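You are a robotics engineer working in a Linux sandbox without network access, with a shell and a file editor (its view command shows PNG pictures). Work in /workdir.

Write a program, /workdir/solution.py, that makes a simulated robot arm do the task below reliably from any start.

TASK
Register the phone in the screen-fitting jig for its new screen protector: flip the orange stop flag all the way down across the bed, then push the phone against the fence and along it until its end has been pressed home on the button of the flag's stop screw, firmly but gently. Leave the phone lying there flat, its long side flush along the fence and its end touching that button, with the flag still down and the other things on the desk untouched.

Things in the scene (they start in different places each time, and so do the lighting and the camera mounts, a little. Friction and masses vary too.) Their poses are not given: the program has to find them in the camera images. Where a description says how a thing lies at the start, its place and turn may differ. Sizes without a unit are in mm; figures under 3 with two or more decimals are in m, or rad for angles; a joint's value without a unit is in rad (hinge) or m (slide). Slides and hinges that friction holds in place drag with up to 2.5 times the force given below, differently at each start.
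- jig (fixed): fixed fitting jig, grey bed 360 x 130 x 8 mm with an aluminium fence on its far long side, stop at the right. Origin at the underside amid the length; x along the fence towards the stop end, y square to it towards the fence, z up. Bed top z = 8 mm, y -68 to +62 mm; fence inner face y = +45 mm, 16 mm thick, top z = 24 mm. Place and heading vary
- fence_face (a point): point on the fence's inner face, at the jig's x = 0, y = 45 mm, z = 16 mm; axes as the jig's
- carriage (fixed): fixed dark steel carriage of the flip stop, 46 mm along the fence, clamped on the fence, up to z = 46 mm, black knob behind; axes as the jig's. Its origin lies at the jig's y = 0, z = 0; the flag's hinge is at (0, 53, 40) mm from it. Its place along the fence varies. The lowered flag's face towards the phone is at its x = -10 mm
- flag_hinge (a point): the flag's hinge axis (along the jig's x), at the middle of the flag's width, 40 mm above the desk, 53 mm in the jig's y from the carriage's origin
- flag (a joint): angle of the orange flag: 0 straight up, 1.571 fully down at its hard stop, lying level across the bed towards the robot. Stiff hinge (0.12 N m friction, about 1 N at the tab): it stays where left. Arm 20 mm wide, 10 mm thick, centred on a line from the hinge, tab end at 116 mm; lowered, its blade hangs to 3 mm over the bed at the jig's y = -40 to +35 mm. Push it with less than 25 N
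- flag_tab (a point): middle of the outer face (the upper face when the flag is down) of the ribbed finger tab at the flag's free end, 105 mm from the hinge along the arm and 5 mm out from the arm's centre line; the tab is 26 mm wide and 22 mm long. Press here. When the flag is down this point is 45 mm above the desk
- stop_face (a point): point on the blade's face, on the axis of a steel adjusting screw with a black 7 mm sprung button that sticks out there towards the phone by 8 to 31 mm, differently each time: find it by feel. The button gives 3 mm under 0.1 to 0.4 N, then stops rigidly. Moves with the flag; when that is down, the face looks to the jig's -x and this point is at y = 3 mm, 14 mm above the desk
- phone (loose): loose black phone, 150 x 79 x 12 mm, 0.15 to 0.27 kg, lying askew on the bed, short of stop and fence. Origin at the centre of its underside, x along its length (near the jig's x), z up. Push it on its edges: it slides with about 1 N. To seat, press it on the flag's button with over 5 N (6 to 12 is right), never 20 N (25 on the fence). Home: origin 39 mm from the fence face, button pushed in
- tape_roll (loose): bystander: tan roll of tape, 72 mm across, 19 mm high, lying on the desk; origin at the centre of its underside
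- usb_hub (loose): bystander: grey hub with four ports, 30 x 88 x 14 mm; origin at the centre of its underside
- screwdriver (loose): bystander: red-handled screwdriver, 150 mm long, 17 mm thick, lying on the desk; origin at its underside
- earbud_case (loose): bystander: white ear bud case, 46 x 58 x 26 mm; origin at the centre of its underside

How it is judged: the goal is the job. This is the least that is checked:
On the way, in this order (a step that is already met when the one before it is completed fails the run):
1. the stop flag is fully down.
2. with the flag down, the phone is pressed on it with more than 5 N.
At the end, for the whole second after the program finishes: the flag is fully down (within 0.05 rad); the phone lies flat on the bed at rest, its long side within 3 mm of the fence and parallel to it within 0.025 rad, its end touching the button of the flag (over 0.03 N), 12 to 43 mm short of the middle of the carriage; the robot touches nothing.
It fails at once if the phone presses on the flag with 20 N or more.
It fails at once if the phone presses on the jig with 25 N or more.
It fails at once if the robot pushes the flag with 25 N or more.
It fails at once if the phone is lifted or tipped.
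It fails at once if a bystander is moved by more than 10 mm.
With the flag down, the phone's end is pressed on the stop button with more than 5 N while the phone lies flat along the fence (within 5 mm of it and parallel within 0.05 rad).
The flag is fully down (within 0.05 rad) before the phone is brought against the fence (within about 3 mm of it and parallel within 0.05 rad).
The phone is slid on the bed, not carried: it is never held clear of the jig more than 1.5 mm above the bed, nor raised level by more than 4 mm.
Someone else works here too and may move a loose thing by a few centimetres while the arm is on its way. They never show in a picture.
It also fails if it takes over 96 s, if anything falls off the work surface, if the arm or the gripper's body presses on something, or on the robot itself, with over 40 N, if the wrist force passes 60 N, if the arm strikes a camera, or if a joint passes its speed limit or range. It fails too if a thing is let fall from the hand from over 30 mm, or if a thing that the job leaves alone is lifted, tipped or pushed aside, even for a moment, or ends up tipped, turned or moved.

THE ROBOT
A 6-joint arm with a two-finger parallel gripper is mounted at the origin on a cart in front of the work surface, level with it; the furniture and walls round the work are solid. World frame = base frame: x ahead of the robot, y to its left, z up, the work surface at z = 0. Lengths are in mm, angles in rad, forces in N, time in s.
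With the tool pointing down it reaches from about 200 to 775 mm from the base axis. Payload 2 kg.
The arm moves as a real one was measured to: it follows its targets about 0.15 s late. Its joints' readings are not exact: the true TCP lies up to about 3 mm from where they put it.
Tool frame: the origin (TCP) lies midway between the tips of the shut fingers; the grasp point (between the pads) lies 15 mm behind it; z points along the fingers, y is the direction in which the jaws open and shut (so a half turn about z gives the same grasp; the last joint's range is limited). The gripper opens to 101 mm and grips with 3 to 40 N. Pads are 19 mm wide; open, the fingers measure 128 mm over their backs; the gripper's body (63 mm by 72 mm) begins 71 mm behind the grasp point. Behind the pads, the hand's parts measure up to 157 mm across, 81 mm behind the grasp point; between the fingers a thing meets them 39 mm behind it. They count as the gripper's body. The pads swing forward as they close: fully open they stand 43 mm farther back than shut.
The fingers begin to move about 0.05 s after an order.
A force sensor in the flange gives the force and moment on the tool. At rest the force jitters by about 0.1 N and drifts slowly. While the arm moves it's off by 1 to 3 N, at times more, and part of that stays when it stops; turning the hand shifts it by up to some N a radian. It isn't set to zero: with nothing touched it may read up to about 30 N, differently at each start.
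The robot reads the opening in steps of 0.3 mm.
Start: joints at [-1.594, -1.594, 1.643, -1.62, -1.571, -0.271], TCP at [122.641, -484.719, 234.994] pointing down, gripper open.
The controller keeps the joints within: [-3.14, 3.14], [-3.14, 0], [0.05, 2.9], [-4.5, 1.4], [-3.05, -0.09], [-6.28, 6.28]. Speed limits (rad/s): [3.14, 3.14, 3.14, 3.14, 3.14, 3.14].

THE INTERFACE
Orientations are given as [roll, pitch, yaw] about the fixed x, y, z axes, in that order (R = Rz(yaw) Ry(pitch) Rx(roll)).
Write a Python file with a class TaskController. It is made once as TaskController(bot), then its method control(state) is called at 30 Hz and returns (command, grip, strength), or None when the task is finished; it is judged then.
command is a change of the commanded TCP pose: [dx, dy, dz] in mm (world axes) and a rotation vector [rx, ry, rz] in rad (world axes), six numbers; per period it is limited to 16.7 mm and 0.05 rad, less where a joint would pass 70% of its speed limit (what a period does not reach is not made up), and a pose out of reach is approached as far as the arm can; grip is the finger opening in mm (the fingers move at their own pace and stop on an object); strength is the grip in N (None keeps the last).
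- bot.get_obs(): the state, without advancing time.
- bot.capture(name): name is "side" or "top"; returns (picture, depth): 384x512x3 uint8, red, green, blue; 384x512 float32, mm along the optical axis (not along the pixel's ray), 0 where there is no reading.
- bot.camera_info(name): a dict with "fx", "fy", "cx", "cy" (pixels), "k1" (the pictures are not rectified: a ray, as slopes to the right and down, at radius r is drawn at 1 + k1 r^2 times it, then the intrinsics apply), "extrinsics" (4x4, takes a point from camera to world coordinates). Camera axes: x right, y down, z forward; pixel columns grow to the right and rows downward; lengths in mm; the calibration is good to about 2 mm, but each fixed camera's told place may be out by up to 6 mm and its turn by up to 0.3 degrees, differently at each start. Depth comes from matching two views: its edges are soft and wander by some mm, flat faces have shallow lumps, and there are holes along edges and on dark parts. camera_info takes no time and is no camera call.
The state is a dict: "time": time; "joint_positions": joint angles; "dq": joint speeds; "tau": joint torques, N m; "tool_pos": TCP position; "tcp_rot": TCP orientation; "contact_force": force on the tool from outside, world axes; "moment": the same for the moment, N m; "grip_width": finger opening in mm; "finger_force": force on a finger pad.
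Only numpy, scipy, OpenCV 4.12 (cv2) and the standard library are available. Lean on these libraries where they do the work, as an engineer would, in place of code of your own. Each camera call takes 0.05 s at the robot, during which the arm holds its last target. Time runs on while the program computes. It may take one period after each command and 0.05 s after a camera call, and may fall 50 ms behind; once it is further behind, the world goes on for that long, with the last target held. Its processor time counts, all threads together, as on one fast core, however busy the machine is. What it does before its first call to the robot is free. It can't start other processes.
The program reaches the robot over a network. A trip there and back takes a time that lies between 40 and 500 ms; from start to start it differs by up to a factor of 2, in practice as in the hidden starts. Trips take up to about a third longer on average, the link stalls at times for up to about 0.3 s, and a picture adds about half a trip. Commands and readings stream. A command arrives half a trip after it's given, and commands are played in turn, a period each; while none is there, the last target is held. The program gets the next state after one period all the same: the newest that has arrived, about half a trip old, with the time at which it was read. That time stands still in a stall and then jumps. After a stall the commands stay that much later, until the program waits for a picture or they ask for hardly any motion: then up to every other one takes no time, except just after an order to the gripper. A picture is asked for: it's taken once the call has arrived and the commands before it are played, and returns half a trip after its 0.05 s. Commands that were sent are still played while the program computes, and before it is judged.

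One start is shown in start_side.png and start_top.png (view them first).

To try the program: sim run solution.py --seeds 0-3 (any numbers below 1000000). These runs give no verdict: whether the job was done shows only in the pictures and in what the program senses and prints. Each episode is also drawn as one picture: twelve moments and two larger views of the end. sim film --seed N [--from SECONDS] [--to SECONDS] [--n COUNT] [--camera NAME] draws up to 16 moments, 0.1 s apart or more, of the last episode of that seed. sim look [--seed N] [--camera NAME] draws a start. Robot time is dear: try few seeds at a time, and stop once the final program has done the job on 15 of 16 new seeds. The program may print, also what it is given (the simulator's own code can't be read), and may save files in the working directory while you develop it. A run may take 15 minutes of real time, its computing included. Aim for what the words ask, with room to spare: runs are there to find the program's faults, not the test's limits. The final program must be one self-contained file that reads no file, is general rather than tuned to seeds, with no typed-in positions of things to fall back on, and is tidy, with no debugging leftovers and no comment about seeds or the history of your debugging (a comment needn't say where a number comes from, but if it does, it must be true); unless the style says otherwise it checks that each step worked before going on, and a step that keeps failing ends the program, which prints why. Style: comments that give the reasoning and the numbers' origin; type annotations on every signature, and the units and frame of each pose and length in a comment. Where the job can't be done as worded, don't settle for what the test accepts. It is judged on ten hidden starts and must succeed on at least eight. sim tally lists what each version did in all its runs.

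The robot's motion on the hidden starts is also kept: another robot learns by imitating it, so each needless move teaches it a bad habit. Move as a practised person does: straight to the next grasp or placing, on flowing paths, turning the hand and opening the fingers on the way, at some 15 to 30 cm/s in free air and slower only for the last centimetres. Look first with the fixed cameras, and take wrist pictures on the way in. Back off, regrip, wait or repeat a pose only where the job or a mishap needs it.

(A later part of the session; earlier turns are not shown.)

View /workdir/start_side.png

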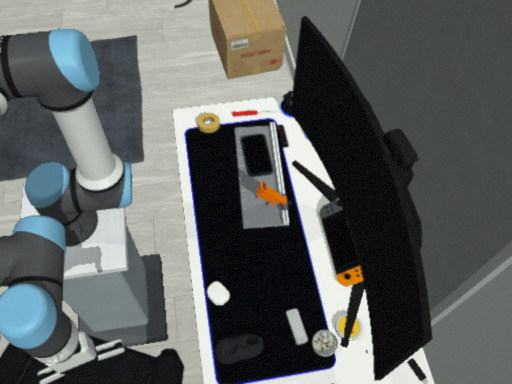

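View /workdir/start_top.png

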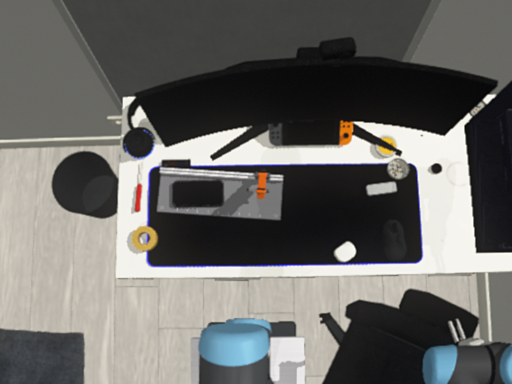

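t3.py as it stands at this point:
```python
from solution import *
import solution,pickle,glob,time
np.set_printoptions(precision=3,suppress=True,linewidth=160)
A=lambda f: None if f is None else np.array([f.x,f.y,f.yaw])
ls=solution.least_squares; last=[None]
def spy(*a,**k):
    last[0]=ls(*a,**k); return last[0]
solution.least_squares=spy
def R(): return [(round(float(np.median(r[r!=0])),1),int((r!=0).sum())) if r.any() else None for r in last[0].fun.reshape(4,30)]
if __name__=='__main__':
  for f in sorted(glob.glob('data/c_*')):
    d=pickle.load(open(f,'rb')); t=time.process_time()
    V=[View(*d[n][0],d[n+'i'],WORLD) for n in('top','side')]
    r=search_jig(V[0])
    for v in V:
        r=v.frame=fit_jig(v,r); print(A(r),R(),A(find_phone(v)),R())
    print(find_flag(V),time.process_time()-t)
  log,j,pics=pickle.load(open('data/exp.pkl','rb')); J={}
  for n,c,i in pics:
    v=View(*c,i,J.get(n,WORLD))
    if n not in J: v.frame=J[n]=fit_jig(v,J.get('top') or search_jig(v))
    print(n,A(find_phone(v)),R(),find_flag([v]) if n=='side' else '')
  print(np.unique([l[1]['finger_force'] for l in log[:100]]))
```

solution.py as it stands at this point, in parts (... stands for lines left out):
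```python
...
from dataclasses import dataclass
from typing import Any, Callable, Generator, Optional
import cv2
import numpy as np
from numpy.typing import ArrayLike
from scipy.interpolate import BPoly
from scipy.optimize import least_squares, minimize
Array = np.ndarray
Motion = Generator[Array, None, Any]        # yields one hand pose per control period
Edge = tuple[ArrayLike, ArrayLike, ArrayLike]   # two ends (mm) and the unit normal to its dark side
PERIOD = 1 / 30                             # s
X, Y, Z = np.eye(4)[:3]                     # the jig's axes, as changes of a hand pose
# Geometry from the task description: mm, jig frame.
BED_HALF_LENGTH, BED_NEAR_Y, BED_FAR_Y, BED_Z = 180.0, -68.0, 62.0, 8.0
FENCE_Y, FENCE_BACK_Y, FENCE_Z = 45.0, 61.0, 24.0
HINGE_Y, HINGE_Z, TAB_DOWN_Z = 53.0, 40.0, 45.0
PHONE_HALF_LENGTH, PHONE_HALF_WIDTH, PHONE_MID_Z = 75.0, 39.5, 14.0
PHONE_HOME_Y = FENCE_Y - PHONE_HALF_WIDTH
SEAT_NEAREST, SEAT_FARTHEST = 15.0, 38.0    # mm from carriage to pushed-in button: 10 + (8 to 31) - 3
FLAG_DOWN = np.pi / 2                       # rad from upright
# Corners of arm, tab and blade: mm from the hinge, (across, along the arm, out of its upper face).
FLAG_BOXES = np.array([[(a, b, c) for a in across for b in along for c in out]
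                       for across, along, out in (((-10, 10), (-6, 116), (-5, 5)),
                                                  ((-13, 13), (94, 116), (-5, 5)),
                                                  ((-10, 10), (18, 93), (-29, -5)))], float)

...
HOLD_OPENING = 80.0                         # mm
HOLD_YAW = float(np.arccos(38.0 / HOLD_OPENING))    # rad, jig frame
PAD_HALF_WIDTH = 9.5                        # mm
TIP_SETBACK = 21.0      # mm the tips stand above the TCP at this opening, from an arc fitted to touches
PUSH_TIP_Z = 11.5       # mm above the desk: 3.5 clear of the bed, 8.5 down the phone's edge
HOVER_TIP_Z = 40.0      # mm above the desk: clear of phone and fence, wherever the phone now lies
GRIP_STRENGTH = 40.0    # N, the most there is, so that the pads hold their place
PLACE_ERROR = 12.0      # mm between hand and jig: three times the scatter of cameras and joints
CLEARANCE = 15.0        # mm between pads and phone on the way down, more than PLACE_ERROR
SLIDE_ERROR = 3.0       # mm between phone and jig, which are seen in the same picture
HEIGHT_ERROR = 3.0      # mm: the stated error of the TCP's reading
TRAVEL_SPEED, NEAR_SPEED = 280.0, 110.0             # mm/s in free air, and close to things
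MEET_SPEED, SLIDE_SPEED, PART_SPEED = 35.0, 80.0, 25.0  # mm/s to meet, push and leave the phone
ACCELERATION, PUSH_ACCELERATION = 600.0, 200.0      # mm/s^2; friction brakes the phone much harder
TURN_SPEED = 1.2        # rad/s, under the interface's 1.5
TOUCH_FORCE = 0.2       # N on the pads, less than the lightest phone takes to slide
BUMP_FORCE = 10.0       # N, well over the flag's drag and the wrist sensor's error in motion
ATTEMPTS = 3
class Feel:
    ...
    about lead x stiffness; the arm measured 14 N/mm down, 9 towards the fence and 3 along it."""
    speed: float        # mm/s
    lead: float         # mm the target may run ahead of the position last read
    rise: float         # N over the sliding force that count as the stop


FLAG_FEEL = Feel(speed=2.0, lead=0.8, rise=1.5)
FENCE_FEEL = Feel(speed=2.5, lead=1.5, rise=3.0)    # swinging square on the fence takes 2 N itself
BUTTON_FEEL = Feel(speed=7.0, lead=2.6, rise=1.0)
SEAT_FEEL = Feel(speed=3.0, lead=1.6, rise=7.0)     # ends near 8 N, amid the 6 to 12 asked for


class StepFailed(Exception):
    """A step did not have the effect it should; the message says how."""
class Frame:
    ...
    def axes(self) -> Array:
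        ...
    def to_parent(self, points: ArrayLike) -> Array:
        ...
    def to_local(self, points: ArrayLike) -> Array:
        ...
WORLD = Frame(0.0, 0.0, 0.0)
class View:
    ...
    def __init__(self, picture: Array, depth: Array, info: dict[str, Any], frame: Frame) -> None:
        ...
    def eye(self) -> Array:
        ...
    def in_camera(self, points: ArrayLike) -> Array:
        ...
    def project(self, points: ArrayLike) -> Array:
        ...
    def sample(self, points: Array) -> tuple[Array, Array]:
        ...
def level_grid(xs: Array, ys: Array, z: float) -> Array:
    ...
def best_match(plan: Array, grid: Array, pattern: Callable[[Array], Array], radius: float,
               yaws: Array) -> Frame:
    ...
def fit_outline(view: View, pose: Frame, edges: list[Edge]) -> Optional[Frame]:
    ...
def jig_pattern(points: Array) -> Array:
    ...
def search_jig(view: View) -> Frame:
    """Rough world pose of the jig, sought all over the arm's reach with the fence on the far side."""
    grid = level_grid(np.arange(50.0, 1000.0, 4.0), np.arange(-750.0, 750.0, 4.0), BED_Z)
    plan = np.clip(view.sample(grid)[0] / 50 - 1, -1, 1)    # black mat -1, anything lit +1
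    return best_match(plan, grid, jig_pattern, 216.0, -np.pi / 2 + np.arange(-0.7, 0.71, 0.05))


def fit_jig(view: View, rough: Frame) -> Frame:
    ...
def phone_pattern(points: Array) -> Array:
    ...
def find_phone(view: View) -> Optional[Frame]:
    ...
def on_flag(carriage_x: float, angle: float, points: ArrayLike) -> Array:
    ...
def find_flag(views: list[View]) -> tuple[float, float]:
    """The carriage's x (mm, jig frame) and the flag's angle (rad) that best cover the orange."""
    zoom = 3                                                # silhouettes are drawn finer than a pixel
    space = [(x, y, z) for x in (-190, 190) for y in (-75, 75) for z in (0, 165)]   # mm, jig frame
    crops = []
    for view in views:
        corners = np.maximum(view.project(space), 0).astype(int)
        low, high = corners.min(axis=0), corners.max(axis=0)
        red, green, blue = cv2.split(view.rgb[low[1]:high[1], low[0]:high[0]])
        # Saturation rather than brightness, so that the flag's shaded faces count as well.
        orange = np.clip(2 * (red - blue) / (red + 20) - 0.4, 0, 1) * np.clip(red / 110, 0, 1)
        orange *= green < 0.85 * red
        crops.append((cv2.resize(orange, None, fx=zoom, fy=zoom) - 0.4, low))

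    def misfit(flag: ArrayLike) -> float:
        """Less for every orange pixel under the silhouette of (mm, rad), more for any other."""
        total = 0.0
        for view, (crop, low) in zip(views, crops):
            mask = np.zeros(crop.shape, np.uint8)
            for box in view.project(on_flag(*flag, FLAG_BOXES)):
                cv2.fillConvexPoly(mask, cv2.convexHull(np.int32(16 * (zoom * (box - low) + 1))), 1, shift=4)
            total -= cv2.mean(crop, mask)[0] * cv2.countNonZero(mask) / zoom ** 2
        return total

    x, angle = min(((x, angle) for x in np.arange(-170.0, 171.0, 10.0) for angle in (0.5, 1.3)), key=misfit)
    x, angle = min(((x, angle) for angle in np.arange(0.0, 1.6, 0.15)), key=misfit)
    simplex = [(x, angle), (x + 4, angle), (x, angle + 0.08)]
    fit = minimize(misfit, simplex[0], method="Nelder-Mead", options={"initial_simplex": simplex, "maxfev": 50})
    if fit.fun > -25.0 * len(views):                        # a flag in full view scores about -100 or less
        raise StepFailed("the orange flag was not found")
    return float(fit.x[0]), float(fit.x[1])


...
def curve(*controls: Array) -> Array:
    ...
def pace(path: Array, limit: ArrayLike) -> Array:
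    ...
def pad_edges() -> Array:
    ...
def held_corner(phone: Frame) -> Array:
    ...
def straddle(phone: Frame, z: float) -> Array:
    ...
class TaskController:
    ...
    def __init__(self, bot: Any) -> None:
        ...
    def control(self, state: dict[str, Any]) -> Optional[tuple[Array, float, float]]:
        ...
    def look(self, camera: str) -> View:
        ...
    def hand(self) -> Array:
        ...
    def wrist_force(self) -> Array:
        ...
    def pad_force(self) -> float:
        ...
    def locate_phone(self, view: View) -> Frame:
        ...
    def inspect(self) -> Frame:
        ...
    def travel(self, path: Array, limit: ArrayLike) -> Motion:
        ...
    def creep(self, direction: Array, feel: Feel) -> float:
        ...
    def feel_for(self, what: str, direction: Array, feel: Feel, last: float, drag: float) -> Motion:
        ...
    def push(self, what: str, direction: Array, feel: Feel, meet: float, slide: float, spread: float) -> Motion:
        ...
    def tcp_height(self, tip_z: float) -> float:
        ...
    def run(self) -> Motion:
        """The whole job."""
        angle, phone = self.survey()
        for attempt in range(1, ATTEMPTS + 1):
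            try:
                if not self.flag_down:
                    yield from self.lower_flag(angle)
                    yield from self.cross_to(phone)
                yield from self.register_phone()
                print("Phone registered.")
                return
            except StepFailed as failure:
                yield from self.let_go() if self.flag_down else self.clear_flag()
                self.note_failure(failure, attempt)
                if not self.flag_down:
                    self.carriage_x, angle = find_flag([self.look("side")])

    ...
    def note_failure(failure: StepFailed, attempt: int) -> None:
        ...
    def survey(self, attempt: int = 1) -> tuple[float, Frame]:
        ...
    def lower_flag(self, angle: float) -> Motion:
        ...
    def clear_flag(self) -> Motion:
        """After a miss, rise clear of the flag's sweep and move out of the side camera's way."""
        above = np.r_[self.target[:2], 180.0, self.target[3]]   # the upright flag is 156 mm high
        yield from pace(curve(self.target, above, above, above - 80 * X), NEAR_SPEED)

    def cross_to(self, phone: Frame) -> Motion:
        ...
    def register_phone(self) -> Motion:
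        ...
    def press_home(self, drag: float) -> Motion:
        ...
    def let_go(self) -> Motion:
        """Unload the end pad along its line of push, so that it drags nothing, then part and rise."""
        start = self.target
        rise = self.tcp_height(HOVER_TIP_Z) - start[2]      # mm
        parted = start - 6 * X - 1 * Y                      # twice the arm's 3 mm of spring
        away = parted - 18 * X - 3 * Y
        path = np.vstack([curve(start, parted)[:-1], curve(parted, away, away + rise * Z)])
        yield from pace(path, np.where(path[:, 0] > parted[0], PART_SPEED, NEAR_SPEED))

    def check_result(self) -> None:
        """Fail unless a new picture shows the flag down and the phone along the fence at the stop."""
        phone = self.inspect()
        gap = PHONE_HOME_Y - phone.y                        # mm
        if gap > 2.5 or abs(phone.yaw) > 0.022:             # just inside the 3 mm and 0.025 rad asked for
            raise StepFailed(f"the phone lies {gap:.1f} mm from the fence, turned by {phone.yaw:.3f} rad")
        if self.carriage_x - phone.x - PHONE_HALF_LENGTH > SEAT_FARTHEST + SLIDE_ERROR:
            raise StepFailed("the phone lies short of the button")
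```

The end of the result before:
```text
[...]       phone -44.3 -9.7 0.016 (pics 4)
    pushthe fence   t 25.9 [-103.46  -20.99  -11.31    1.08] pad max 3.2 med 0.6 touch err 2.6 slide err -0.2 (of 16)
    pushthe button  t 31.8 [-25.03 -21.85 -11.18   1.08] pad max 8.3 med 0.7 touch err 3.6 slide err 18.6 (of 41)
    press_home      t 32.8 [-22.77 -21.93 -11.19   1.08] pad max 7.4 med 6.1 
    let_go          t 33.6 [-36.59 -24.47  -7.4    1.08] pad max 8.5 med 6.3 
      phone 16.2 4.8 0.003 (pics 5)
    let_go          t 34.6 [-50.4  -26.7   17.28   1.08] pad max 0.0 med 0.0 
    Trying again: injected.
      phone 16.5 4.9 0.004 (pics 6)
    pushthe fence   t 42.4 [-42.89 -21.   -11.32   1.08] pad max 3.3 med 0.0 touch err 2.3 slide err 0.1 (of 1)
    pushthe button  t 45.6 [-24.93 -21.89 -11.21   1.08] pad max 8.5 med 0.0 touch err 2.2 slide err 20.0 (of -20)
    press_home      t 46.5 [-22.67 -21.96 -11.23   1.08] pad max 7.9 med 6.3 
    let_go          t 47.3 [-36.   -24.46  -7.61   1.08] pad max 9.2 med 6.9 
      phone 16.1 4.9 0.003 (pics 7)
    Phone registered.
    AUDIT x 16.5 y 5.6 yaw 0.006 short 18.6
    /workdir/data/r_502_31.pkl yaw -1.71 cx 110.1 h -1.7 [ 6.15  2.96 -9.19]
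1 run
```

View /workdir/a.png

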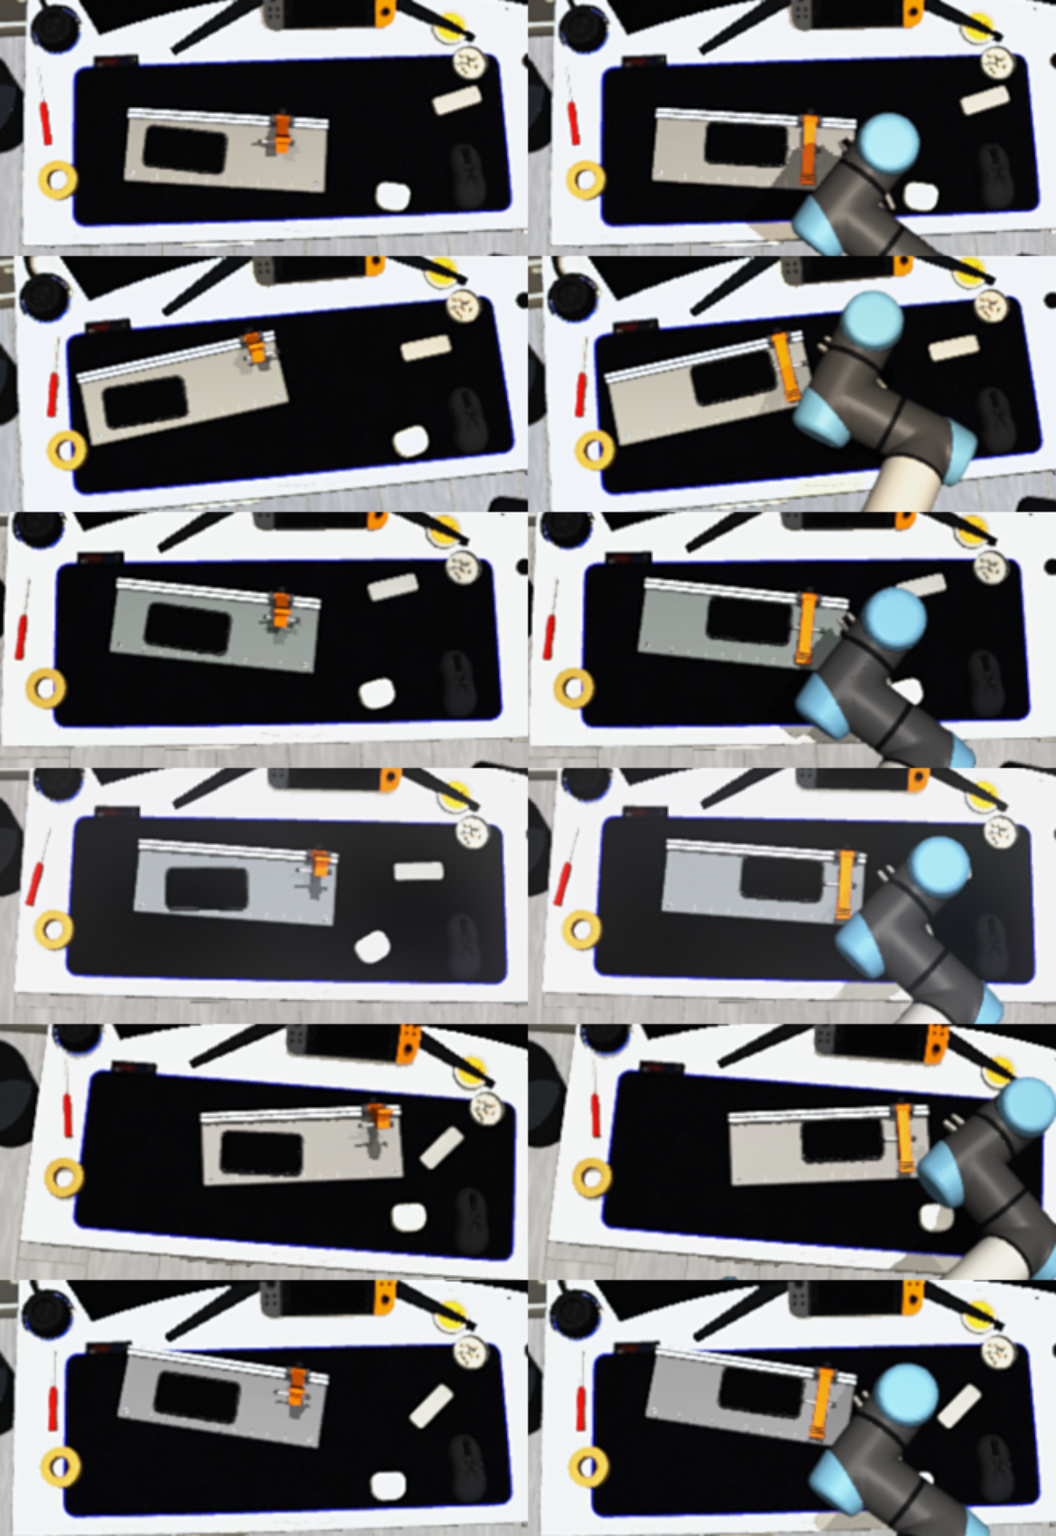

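```bash
cd /workdir; python3 - <<'E'
s=open('solution.py').read()
def R(a,b):
    global s
    assert s.count(a)==1,a
    s=s.replace(a,b)
R("    plan = np.clip(view.sample(grid)[0] / 50 - 1, -1, 1)    # black mat -1, anything lit +1\n",
"    black = np.percentile(view.grey, 10)                    # glare lifts the black level\n    plan = np.clip((view.sample(grid)[0] - black) / 40 - 1, -1, 1)      # black mat -1, anything lit +1\n")
R('''                print("Phone registered.")
''','')
R('''        if self.carriage_x - phone.x - PHONE_HALF_LENGTH > SEAT_FARTHEST + SLIDE_ERROR:
            raise StepFailed("the phone lies short of the button")
''','''        short = self.carriage_x - phone.x - PHONE_HALF_LENGTH   # mm from the phone's end to the carriage
        if short > SEAT_FARTHEST + BUTTON_TRAVEL + SLIDE_ERROR:
            raise StepFailed("the phone lies short of the button")
        print(f"Phone registered: {gap:.1f} mm from the fence, turned by {phone.yaw:.3f} rad, "
              f"{short:.0f} mm short of the carriage.")
''')
R("FLAG_DOWN = np.pi / 2 ","BUTTON_TRAVEL = 3.0\nFLAG_DOWN = np.pi / 2 ")
R("# swinging square on the fence takes 2 N itself","# swinging square on the fence takes up to 2 N more")
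R("# a flag in full view scores about -100 or less","# pixels: a small part of a flag in full view")
R("# twice the arm's 3 mm of spring","# mm: twice what the arm springs under the press")
R("# the upright flag is 156 mm high","# mm: the upright flag is 156 high")
open('solution.py','w').write(s)
E
cat > t5.py <<'E'
from t3 import *
import itertools
for f in sorted(glob.glob('data/r_*')):
    log,j,pics=pickle.load(open(f,'rb'))
    V=[View(*c,i,WORLD) for n,c,i in pics[:2]]; r0=r=search_jig(V[0]); o=[]
    for v in V: r=v.frame=fit_jig(v,r); o.append([q and q[1] for q in R()])
    print(A(r0)-A(V[0].frame),o,np.array(find_flag(V)))
worst=[]
for x,y,yaw,cx,a in itertools.product((430,570),(-120,90),(-1.85,-1.3),(95,145),(0.1,0.4,0.8)):
    c=TaskController(None); c.jig=Frame(x,y,yaw); c.carriage_x=cx
    c.state=dict(tool_pos=[122.6,-484.7,235],tcp_rot=[0,0,-1.323],contact_force=np.zeros(3),finger_force=0); c.target=c.hand()
    got=[]
    def tv(p,l): got.append(p); yield 0
    c.travel=tv; next(c.lower_flag(a)); P=got[0][:120]
    G=on_flag(cx,a,[(u,v,5) for u in(-13,0,13) for v in range(0,117,4)])
    d=P[:,None,:3]-G; d=np.stack([np.maximum(abs(d[...,0])-10,0),np.maximum(abs(d[...,1])-7,0),np.maximum(d[...,2],0)],-1)
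    worst.append((np.linalg.norm(d,axis=-1).min(),c.jig.to_parent(P[:,:3])[:,0].max(),np.abs(np.diff(pace(got[0],280),axis=0)).max()))
print(np.min(worst,0),np.max(worst,0))
E
python3 t5.py; sed -n '/^class TaskController/,$p' solution.py; awk 'length>120' solution.py
```

```text
[ 1.201 -1.513  0.012] [[30, 29, 30, 30], [30, 29, 30, 30]] [98.086  0.519]
[ 3.98  -0.406 -0.002] [[30, 29, 30, 30], [30, 29, 30, 30]] [96.763  0.518]
[ 1.626 -0.702  0.007] [[30, 29, 30, 30], [30, 30, 30, 30]] [102.628   0.621]
[ 0.612  1.236 -0.004] [[30, 27, 30, 30], [30, 26, 30, 30]] [111.402   0.357]
[ 1.897 -1.525  0.003] [[30, 30, 30, 30], [30, 27, 30, 30]] [110.376   0.463]
[ 2.614 -1.953  0.028] [[30, 26, 30, 30], [30, 28, 29, 30]] [138.411   0.389]
[1.08  0.312 0.019] [[30, 28, 30, 30], [30, 28, 30, 30]] [109.686   0.433]
[-0.04  -0.03   0.004] [[30, 26, 30, 26], [30, 27, 30, 30]] [143.925   0.302]
[ 2.266  0.421 -0.019] [[30, 30, 30, 30], [30, 29, 30, 30]] [125.89    0.514]
[-0.544  1.381 -0.017] [[30, 25, 30, 30], [30, 25, 30, 30]] [131.025   0.299]
[-1.025 -0.321 -0.013] [[30, 17, 30, 30], [30, 17, 30, 30]] [124.325   0.519]
[-0.432 -1.969  0.005] [[30, 16, 30, 30], [30, 20, 30, 30]] [120.795   0.583]
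[ 16.123 407.517   7.616] [ 18.494 700.856   9.261]
class TaskController:
    """Runs the job as a generator of hand poses, one for each call of `control`."""

    def __init__(self, bot: Any) -> None:
        self.bot = bot
        self.state: dict[str, Any] = {}
        self.fresh = True                   # False while the link stalls and the state is an old one
        self.jig = WORLD                    # the jig's world pose, once found
        # The same as each camera sees it: measuring against that cancels the camera's own error.
        self.jig_seen_by = {"top": WORLD, "side": WORLD}
        self.carriage_x = 0.0               # mm, jig frame
        self.flag_down = False
        self.height_offset = 0.0            # mm by which the robot reads the TCP too high
        self.target = np.zeros(4)           # the hand pose last commanded
        self.opening = 0.0                  # mm between the fingers, as last commanded
        self.job = self.run()

    def control(self, state: dict[str, Any]) -> Optional[tuple[Array, float, float]]:
        """The next change of the TCP pose (mm and rad, world axes), opening (mm) and grip (N)."""
        self.fresh = state["time"] != self.state.get("time")
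        self.state = state
        try:
            pose = next(self.job)
        except StopIteration:
            return None
        except StepFailed as failure:
            print(f"Giving up: {failure}.")
            return None
        step, self.target = pose - self.target, pose
        return np.r_[self.jig.axes() @ step[:3], 0.0, 0.0, step[3]], self.opening, GRIP_STRENGTH

    # Senses

    def look(self, camera: str) -> View:
        """A new picture, in the jig frame once the jig is found."""
        return View(*self.bot.capture(camera), self.bot.camera_info(camera), self.jig_seen_by[camera])

    def hand(self) -> Array:
        """The hand pose as last read."""
        yaw = (self.state["tcp_rot"][2] - self.jig.yaw + np.pi) % (2 * np.pi) - np.pi
        return np.r_[self.jig.to_local(self.state["tool_pos"]), yaw]

    def wrist_force(self) -> Array:
        """Force on the tool, N in the jig's axes; only its changes mean anything."""
        return np.asarray(self.state["contact_force"]) @ self.jig.axes()

    def pad_force(self) -> float:
        """N on the pads. The reading is half of what the wrist feels, but has no offset or drift."""
        return 2.0 * float(self.state["finger_force"])

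    def locate_phone(self, view: View) -> Frame:
        """The phone's pose (jig frame) in this view, or else in a new one from above."""
        phone = find_phone(view) or find_phone(self.look("top"))
        if phone is None:
            raise StepFailed("the phone was not found on the bed")
        return phone

    def inspect(self) -> Frame:
        """Confirm that the flag is down and return the phone's pose (jig frame). With the hand at
        the phone's corner, it is the side camera that sees past the arm."""
        view = self.look("side")
        self.flag_down = find_flag([view])[1] > FLAG_DOWN - 0.12    # rad: two pixels at the tab
        if not self.flag_down:
            raise StepFailed("the picture shows that the flag is not down")
        return self.locate_phone(view)

    # Moves

    def travel(self, path: Array, limit: ArrayLike) -> Motion:
        """Follow hand poses at up to `limit` (mm/s); on a bump, go back the same way and fail."""
        poses = pace(path, limit)
        forces = []
        for index, pose in enumerate(poses):
            forces = forces[-15:] + [self.wrist_force()]    # half a second, over which drift is small
            if max(self.pad_force(), np.linalg.norm(forces[-1] - forces[0])) > BUMP_FORCE:
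                yield from poses[max(0, index - 30):index][::-1]
                raise StepFailed("the hand met something on its way")
            yield pose

    def creep(self, direction: Array, feel: Feel) -> float:
        """The next step (mm) along a jig axis that keeps within the lead, so that a slow link can't
        pile up force. A trickle remains, to overcome the joints' friction."""
        room = feel.lead - (self.target - self.hand()) @ direction
        return float(np.clip(room, 0.2 * feel.speed * PERIOD, feel.speed * PERIOD)) if self.fresh else 0.0

    def feel_for(self, what: str, direction: Array, feel: Feel, last: float, drag: float) -> Motion:
        """Creep along a jig axis, at most to `last` (mm along it), until the pads feel a stop
        on top of the sliding force `drag` (N)."""
        while self.pad_force() < drag + feel.rise:
            if self.target @ direction > last:
                raise StepFailed(f"{what} was not felt where it should be")
            yield self.target + direction * self.creep(direction, feel)

    def push(self, what: str, direction: Array, feel: Feel, meet: float, slide: float, spread: float) -> Motion:
        """Push the phone along a jig axis up to a stop. The pad should meet the phone with the TCP
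        at `meet` (mm along that axis), and the stop lie `slide` to `slide + spread` mm farther.
        Returns the force (N) that sliding took."""
        last = meet + slide + spread + PLACE_ERROR + SLIDE_ERROR + feel.lead
        brisk_end = meet + max(slide, 0.0) - PLACE_ERROR    # mm; the stop can't come before this
        unloaded = self.wrist_force()
        drags: list[float] = []
        speed, here = 0.0, self.hand() @ direction
        # Even past brisk_end, a first touch may yet show that there is room to go on briskly.
        while self.target @ direction < brisk_end or (not drags and self.hand() @ direction < meet + PLACE_ERROR):
            before, here = here, self.hand() @ direction
            if here > meet - PLACE_ERROR and self.pad_force() > TOUCH_FORCE:
                if not drags:
                    # Counted from the first touch, the way is free of the cameras' error. Err early:
                    # the touch may date from the reading before, and a very late one is suspect.
                    brisk_end = min(before, meet + PLACE_ERROR / 2) + slide - SLIDE_ERROR
                drags.append(self.pad_force())
            if (unloaded - self.wrist_force()) @ direction[:3] > BUMP_FORCE:
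                raise StepFailed(f"the phone jammed short of {what}")
            braking = np.sqrt(2 * PUSH_ACCELERATION * max(brisk_end - self.target @ direction - speed * PERIOD, 0))
            speed = min(speed + PUSH_ACCELERATION * PERIOD, braking, SLIDE_SPEED if drags else MEET_SPEED)
            yield self.target + direction * max(speed * PERIOD, self.creep(direction, feel))
        drag = min(float(np.median(drags or [1.0])), 2.0)   # the phone is said to slide with about 1 N
        yield from self.feel_for(what, direction, feel, last, drag)
        return drag

    def tcp_height(self, tip_z: float) -> float:
        """The TCP height to command (mm) for the open fingertips to be tip_z (mm) above the desk."""
        return tip_z - TIP_SETBACK + self.height_offset

    # The job

    def run(self) -> Motion:
        """The whole job."""
        angle, phone = self.survey()
        for attempt in range(1, ATTEMPTS + 1):
            try:
                if not self.flag_down:
                    yield from self.lower_flag(angle)
                    yield from self.cross_to(phone)
                yield from self.register_phone()
                return
            except StepFailed as failure:
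                yield from self.let_go() if self.flag_down else self.clear_flag()
                self.note_failure(failure, attempt)
                if not self.flag_down:
                    self.carriage_x, angle = find_flag([self.look("side")])

    @staticmethod
    def note_failure(failure: StepFailed, attempt: int) -> None:
        """Report a failed attempt; the last one ends the job."""
        if attempt == ATTEMPTS:
            raise failure
        print(f"Trying again: {failure}.")

    def survey(self, attempt: int = 1) -> tuple[float, Frame]:
        """Find jig and carriage; return the flag's angle (rad) and the phone's pose (jig frame)."""
        self.jig_seen_by = dict.fromkeys(self.jig_seen_by, WORLD)
        views = {camera: self.look(camera) for camera in self.jig_seen_by}
        try:
            rough = search_jig(views["top"])
            for camera, view in views.items():
                rough = view.frame = self.jig_seen_by[camera] = fit_jig(view, rough)
            # The cameras' mounting errors are independent, so their mean is the better guess.
            self.jig = Frame(*np.mean([(jig.x, jig.y, jig.yaw) for jig in self.jig_seen_by.values()], axis=0))
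            self.target = self.hand()
            self.carriage_x, angle = find_flag(list(views.values()))
            return angle, self.locate_phone(views["top"])
        except StepFailed as failure:
            self.note_failure(failure, attempt)
            return self.survey(attempt + 1)

    def lower_flag(self, angle: float) -> Motion:
        """Swing in behind the flag, which leans at `angle` (rad), and ride its tab down to the stop."""
        radius = 104.0                                      # mm from the hinge: amid the tab
        first = angle - 0.2                                 # rad: 21 mm behind the tab
        last = FLAG_DOWN - HEIGHT_ERROR / radius
        # The fingers touch with their near edge, so the TCP keeps 4 mm nearer the fence.
        arc = np.array([np.r_[on_flag(self.carriage_x, a, [0, radius, 5]), 0.0] + 4 * Y
                        for a in np.linspace(first, last, 60)])
        behind = np.cos(first) * Y + np.sin(first) * Z      # against the arc's first direction
        aside = np.sign(self.target[0] - self.carriage_x) * X   # pass the flag on the hand's side of it
        way_in = curve(self.target, arc[0] + 70 * behind + 90 * aside + 30 * Z, arc[0] + 45 * behind, arc[0])
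        limit = np.r_[np.full(len(way_in) - 1, TRAVEL_SPEED), np.full(len(arc), NEAR_SPEED)]
        self.opening = 0.0
        yield from self.travel(np.vstack([way_in[:-1], arc]), limit)
        lowest = TAB_DOWN_Z - 2 * HEIGHT_ERROR - FLAG_FEEL.lead
        # The hinge drags with up to 3 N at the tab, so a force well over that is the hard stop.
        yield from self.feel_for("the flag's hard stop", -Z, FLAG_FEEL, -lowest, 3.0)
        # The lowered tab's height is known, so this touch shows the error of the robot's own reading.
        self.height_offset = self.hand()[2] - TAB_DOWN_Z
        if self.height_offset > HEIGHT_ERROR + FLAG_FEEL.lead:
            raise StepFailed(f"the flag stuck {self.height_offset:.0f} mm above its stop")
        self.flag_down = True

    def clear_flag(self) -> Motion:
        """After a miss, rise clear of the flag's sweep and move out of the side camera's way."""
        above = np.r_[self.target[:2], 180.0, self.target[3]]   # mm: the upright flag is 156 high
        yield from pace(curve(self.target, above, above, above - 80 * X), NEAR_SPEED)

    def cross_to(self, phone: Frame) -> Motion:
        """Rise off the tab and go over the phone's corner, turning and opening the hand on the way."""
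        start, hover = self.target, straddle(phone, self.tcp_height(HOVER_TIP_Z))
        for pose in pace(curve(start, start + 45 * Z, hover + 50 * Z, hover), TRAVEL_SPEED):
            if pose[2] > start[2] + 8.0:                    # mm: the tips are off the tab
                self.opening = HOLD_OPENING
            yield pose
        self.opening = HOLD_OPENING

    def register_phone(self) -> Motion:
        """From above the phone's corner: push it to the fence and home, let go and check it."""
        # Someone may have moved the phone, so look at the last moment before going down beside it.
        phone = self.inspect()
        down = straddle(phone, self.tcp_height(PUSH_TIP_Z))
        above = np.r_[down[:2], self.target[2], down[3]]
        yield from self.travel(curve(self.target, above, above, down), NEAR_SPEED)

        end_pad, side_pad = pad_edges()
        meet_y = down[1] + CLEARANCE                        # mm, TCP in the jig frame, as are the next two
        flush_y = PHONE_HOME_Y - PHONE_HALF_WIDTH - side_pad[1]
        meet_x = held_corner(phone)[0] - end_pad[0]
        yield from self.push("the fence", Y, FENCE_FEEL, meet_y, flush_y - meet_y, 0.0)
        # Ease off until the side pad only guides: a squeezed phone would be dragged back on letting go.
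        yield self.target + (self.hand()[1] - 0.8 - self.target[1]) * Y

        slide = self.carriage_x - SEAT_FARTHEST - held_corner(phone)[0] - 2 * PHONE_HALF_LENGTH
        drag = yield from self.push("the button", X, BUTTON_FEEL, meet_x, slide, SEAT_FARTHEST - SEAT_NEAREST)
        yield from self.press_home(drag)
        yield from self.let_go()
        self.check_result()

    def press_home(self, drag: float) -> Motion:
        """Press on from the first firm contact with the button; sliding takes `drag` (N) of the push."""
        before = self.wrist_force()[0]
        yield from self.feel_for("the button's rigid stop", X, SEAT_FEEL, self.target[0] + PLACE_ERROR, drag)
        # The pads can't tell direction; the wrist confirms that the force acts along the fence.
        if before - self.wrist_force()[0] < 2.0:
            raise StepFailed("the phone is wedged rather than pressed on the button")

    def let_go(self) -> Motion:
        """Unload the end pad along its line of push, so that it drags nothing, then part and rise."""
        start = self.target
        rise = self.tcp_height(HOVER_TIP_Z) - start[2]      # mm
        parted = start - 6 * X - 1 * Y                      # mm: twice what the arm springs under the press
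        away = parted - 18 * X - 3 * Y
        path = np.vstack([curve(start, parted)[:-1], curve(parted, away, away + rise * Z)])
        yield from pace(path, np.where(path[:, 0] > parted[0], PART_SPEED, NEAR_SPEED))

    def check_result(self) -> None:
        """Fail unless a new picture shows the flag down and the phone along the fence at the stop."""
        phone = self.inspect()
        gap = PHONE_HOME_Y - phone.y                        # mm
        if gap > 2.5 or abs(phone.yaw) > 0.022:             # just inside the 3 mm and 0.025 rad asked for
            raise StepFailed(f"the phone lies {gap:.1f} mm from the fence, turned by {phone.yaw:.3f} rad")
        short = self.carriage_x - phone.x - PHONE_HALF_LENGTH   # mm from the phone's end to the carriage
        if short > SEAT_FARTHEST + BUTTON_TRAVEL + SLIDE_ERROR:
            raise StepFailed("the phone lies short of the button")
        print(f"Phone registered: {gap:.1f} mm from the fence, turned by {phone.yaw:.3f} rad, "
              f"{short:.0f} mm short of the carriage.")
```

```bash
cd /workdir; sed -i 's/arc\[0\] + 70 \* behind + 90 \* aside + 30 \* Z, arc\[0\] + 45 \* behind/arc[0] + 30 * behind + 100 * aside + 45 * Z, arc[0] + 22 * behind/' solution.py; grep -n "way_in = " solution.py; python3 t5.py | tail -1; sed -i 's/(0.1,0.4,0.8)/(0.28,0.5,0.8)/' t5.py; python3 t5.py | tail -1
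python3 - <<'E'
import pickle,glob,numpy as np
from solution import *
for f in sorted(glob.glob('/workdir/data/r_*')):
    log,j,p=pickle.load(open(f,'rb')); P=np.array([l[1]['tool_pos'] for l in log if l[0]=='lower_flag']); print(P[P[:,0].argmax()].round(), Frame(**j).to_parent([[-180,62,0],[180,62,0]])[:,0].round())
E
sim run solution.py --seeds 100-103
```

```text
512:        way_in = curve(self.target, arc[0] + 30 * behind + 100 * aside + 45 * Z, arc[0] + 22 * behind, arc[0])
[  9.498 396.915   7.607] [ 18.494 687.489   9.303]
[ 14.46  396.915   7.531] [ 18.494 669.652   9.293]
[ 497. -138.  160.] [502. 515.]
[ 520. -114.  155.] [560. 526.]
[ 511. -212.  155.] [595. 522.]
[569. -45. 163.] [589. 538.]
[581. -90. 158.] [533. 603.]
[608. -79. 155.] [567. 612.]
[ 573. -134.  155.] [613. 571.]
[ 595. -180.  152.] [604. 584.]
[ 556. -243.  155.] [629. 565.]
[ 624. -248.  153.] [576. 620.]
[ 579. -149.  154.] [651. 585.]
[ 581. -184.  153.] [650. 595.]
seed 100: ran (20.48 s, 0.17 s of it while the program computed)
  peaks (forces smoothed over 0.04 s; joint_speed as a share of its limit): {'wrist_N': 9.71, 'joint_speed': 0.26}
  printed:
    Phone registered: 0.8 mm from the fence, turned by -0.010 rad, 27 mm short of the carriage.
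seed 101: ran (22.83 s, 0.22 s of it while the program computed)
  peaks (forces smoothed over 0.04 s; joint_speed as a share of its limit): {'wrist_N': 9.84, 'joint_speed': 0.23}
  printed:
    Phone registered: 0.1 mm from the fence, turned by 0.001 rad, 15 mm short of the carriage.
seed 102: ran (20.93 s, 0.17 s of it while the program computed)
  peaks (forces smoothed over 0.04 s; joint_speed as a share of its limit): {'wrist_N': 11.39, 'joint_speed': 0.25}
  printed:
    Phone registered: 0.9 mm from the fence, turned by -0.000 rad, 27 mm short of the carriage.
seed 103: ran (23.62 s, 0.23 s of it while the program computed)
  peaks (forces smoothed over 0.04 s; joint_speed as a share of its limit): {'wrist_N': 9.48, 'joint_speed': 0.25}
  printed:
    Phone registered: -0.1 mm from the fence, turned by 0.005 rad, 36 mm short of the carriage.
seed 100 drawn, picture: /workdir/pics/film_23_100.png
seed 101 drawn, picture: /workdir/pics/film_23_101.png
seed 102 drawn, picture: /workdir/pics/film_23_102.png
seed 103 drawn, picture: /workdir/pics/film_23_103.png
4 run
```

```bash
cd /workdir; sim run solution.py --seeds 104-109 | grep -v -e drawn -e printed:; sim run solution.py --seeds 110-115 | grep -v -e drawn -e printed:; sim tally | tail -12; wc -l solution.py
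python3 - <<'E'
import cv2,glob,numpy as np
T=[]
for s in range(100,116):
    f=glob.glob(f'/workdir/pics/film_*_{s}.png')
    if not f: print('no film',s); continue
    im=cv2.imread(f[-1]); t=np.hstack([im[810:1060,150:500],im[830:1080,830:1030]]); cv2.putText(t,str(s),(5,240),0,.7,(0,0,255),2); T.append(t)
while len(T)%3: T.append(T[0]*0)
cv2.imwrite('/workdir/a.png',np.vstack([np.hstack(T[i:i+3]) for i in range(0,len(T),3)]))
E
```

View /workdir/a.png

```text
seed 104: ran (22.34 s, 0.12 s of it while the program computed)
  peaks (forces smoothed over 0.04 s; joint_speed as a share of its limit): {'wrist_N': 10.14, 'joint_speed': 0.26}
    Phone registered: 0.5 mm from the fence, turned by 0.010 rad, 32 mm short of the carriage.
seed 105: ran (23.29 s, 0.17 s of it while the program computed)
  peaks (forces smoothed over 0.04 s; joint_speed as a share of its limit): {'wrist_N': 11.37, 'joint_speed': 0.23}
    Phone registered: 0.6 mm from the fence, turned by 0.007 rad, 21 mm short of the carriage.
seed 106: ran (23.97 s, 0.22 s of it while the program computed)
  peaks (forces smoothed over 0.04 s; joint_speed as a share of its limit): {'wrist_N': 10.63, 'joint_speed': 0.23}
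    Phone registered: 0.5 mm from the fence, turned by -0.003 rad, 19 mm short of the carriage.
seed 107: ran (22.94 s, 0.22 s of it while the program computed)
  peaks (forces smoothed over 0.04 s; joint_speed as a share of its limit): {'wrist_N': 10.11, 'joint_speed': 0.21}
    Phone registered: 0.2 mm from the fence, turned by 0.004 rad, 16 mm short of the carriage.
seed 108: ran (21.22 s, 0.21 s of it while the program computed)
  peaks (forces smoothed over 0.04 s; joint_speed as a share of its limit): {'wrist_N': 9.95, 'joint_speed': 0.24}
    Phone registered: 0.8 mm from the fence, turned by 0.003 rad, 18 mm short of the carriage.
seed 109: ran (22.12 s, 0.11 s of it while the program computed)
  peaks (forces smoothed over 0.04 s; joint_speed as a share of its limit): {'wrist_N': 11.0, 'joint_speed': 0.24}
    Phone registered: 0.4 mm from the fence, turned by 0.005 rad, 20 mm short of the carriage.
6 run
seed 110: ran (21.07 s, 0.17 s of it while the program computed)
  peaks (forces smoothed over 0.04 s; joint_speed as a share of its limit): {'wrist_N': 9.69, 'joint_speed': 0.22}
    Phone registered: 0.3 mm from the fence, turned by 0.001 rad, 28 mm short of the carriage.
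seed 111: ran (21.26 s, 0.17 s of it while the program computed)
  peaks (forces smoothed over 0.04 s; joint_speed as a share of its limit): {'wrist_N': 9.13, 'joint_speed': 0.21}
    Phone registered: -0.1 mm from the fence, turned by 0.011 rad, 25 mm short of the carriage.
seed 112: ran (21.03 s, 0.17 s of it while the program computed)
  peaks (forces smoothed over 0.04 s; joint_speed as a share of its limit): {'wrist_N': 12.44, 'joint_speed': 0.28}
    Phone registered: 0.6 mm from the fence, turned by 0.009 rad, 33 mm short of the carriage.
seed 113: ran (23.8 s, 0.21 s of it while the program computed)
  peaks (forces smoothed over 0.04 s; joint_speed as a share of its limit): {'wrist_N': 11.51, 'joint_speed': 0.23}
    Phone registered: 0.4 mm from the fence, turned by 0.006 rad, 19 mm short of the carriage.
seed 114: ran (24.08 s, 0.21 s of it while the program computed)
  peaks (forces smoothed over 0.04 s; joint_speed as a share of its limit): {'wrist_N': 9.57, 'joint_speed': 0.27}
    Phone registered: -0.3 mm from the fence, turned by 0.004 rad, 19 mm short of the carriage.
seed 115: ran (22.1 s, 0.21 s of it while the program computed)
  peaks (forces smoothed over 0.04 s; joint_speed as a share of its limit): {'wrist_N': 8.91, 'joint_speed': 0.22}
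    Phone registered: 0.5 mm from the fence, turned by 0.003 rad, 17 mm short of the carriage.
6 run
version 1, cap.py: 6 runs, on seeds 0-5; peak wrist force 0 N, highest fall 0 mm, largest shift of a thing to be left alone 0 mm
version 2, exp.py: 1 runs, on seeds 0; peak wrist force 15 N, highest fall 0 mm, largest shift of a thing to be left alone 0 mm
version 3, dev.py: 3 runs, on seeds 1-3; peak wrist force 11 N, highest fall 0 mm, largest shift of a thing to be left alone 0 mm
version 4, dev.py: 6 runs, on seeds 4-9; peak wrist force 11 N, highest fall 0 mm, largest shift of a thing to be left alone 0 mm
version 5, dev.py: 2 runs, on seeds 10-11; peak wrist force 10 N, highest fall 0 mm, largest shift of a thing to be left alone 0 mm
version 6, dev.py: 1 runs, on seeds 12; peak wrist force 10 N, highest fall 0 mm, largest shift of a thing to be left alone 0 mm
version 7, solution.py as it stands: 16 runs, on seeds 100-115; peak wrist force 12 N, highest fall 0 mm, largest shift of a thing to be left alone 0 mm
588 solution.py
```

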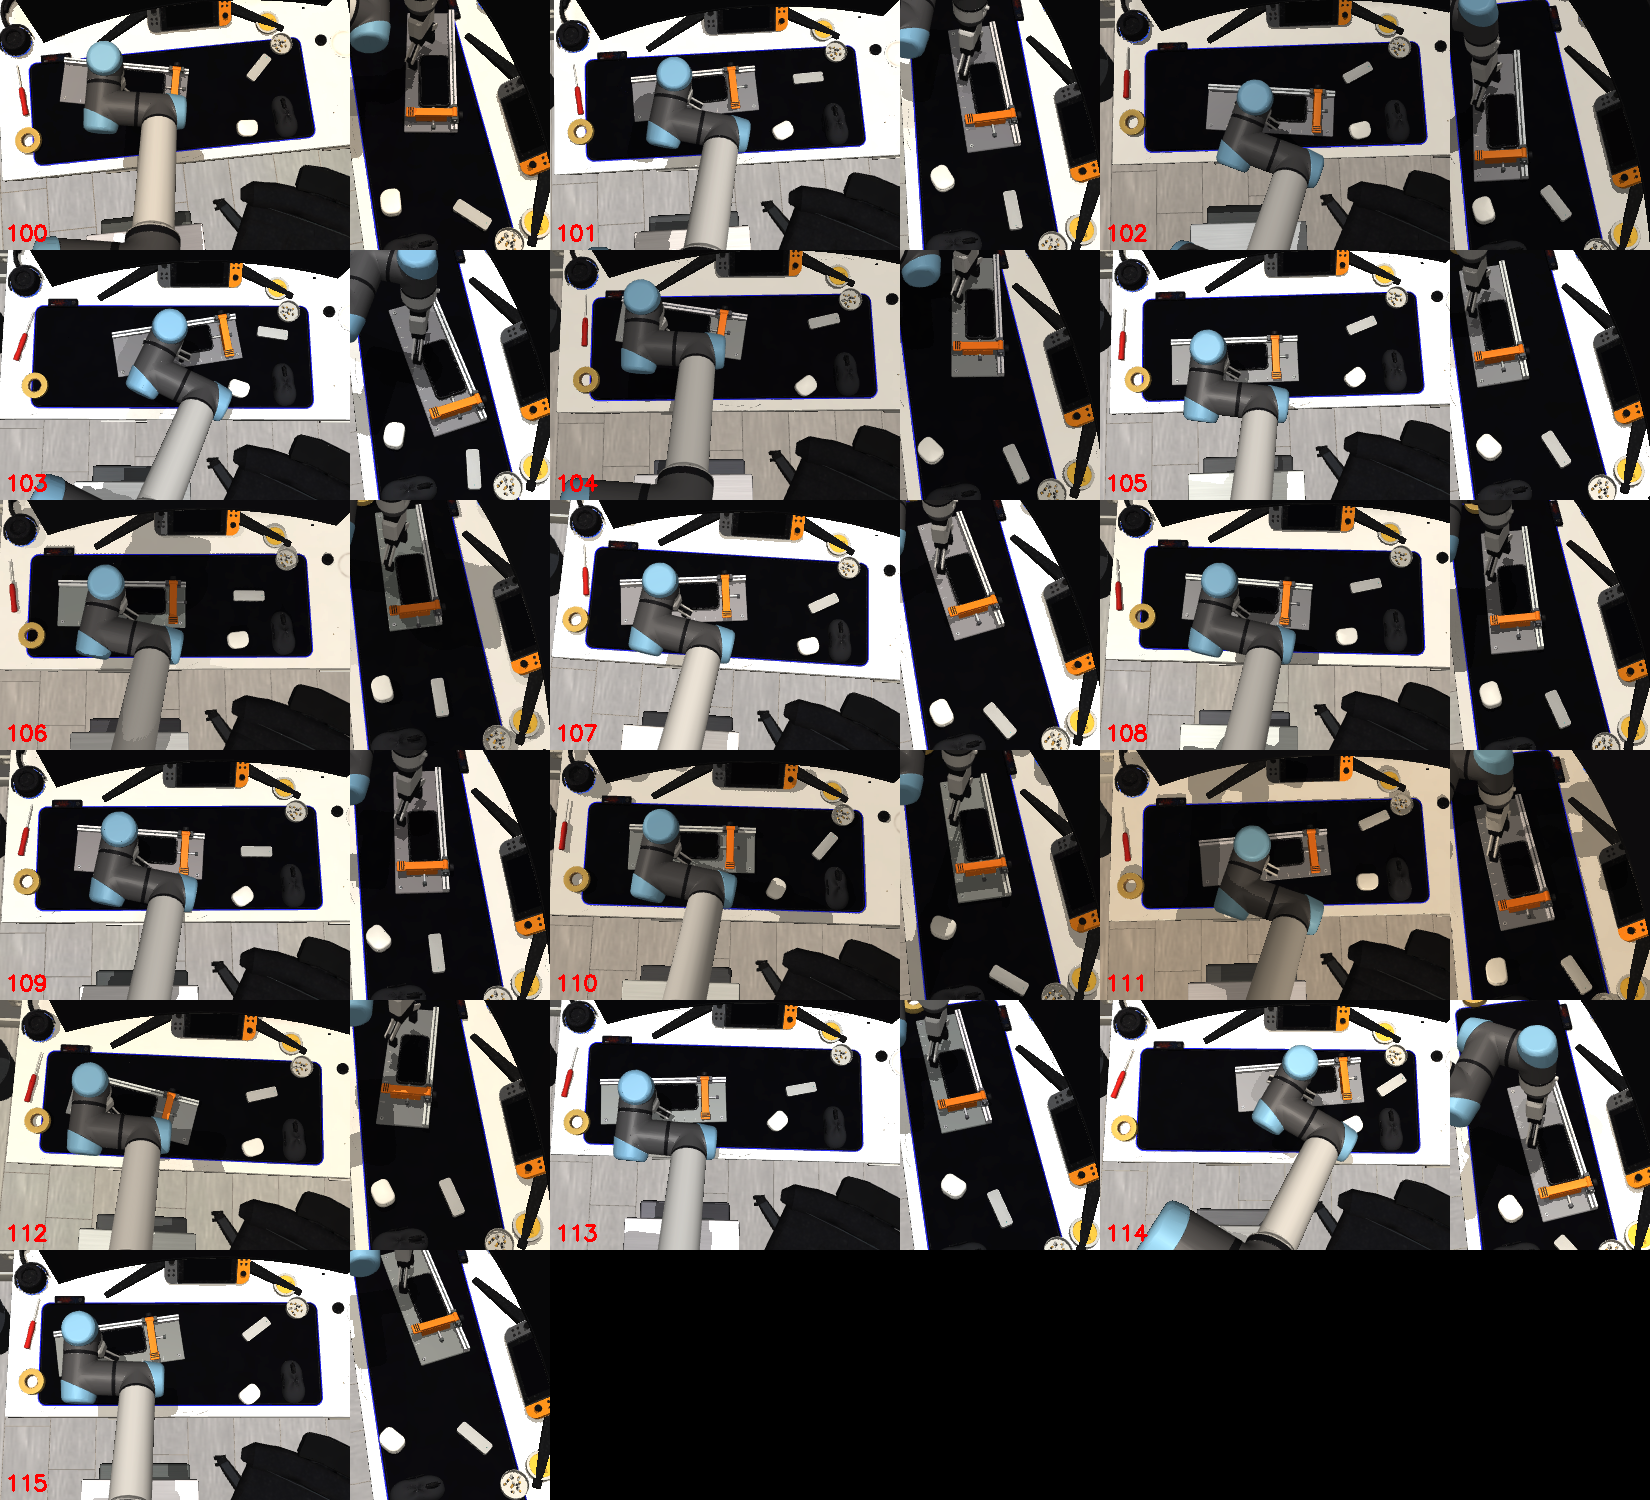

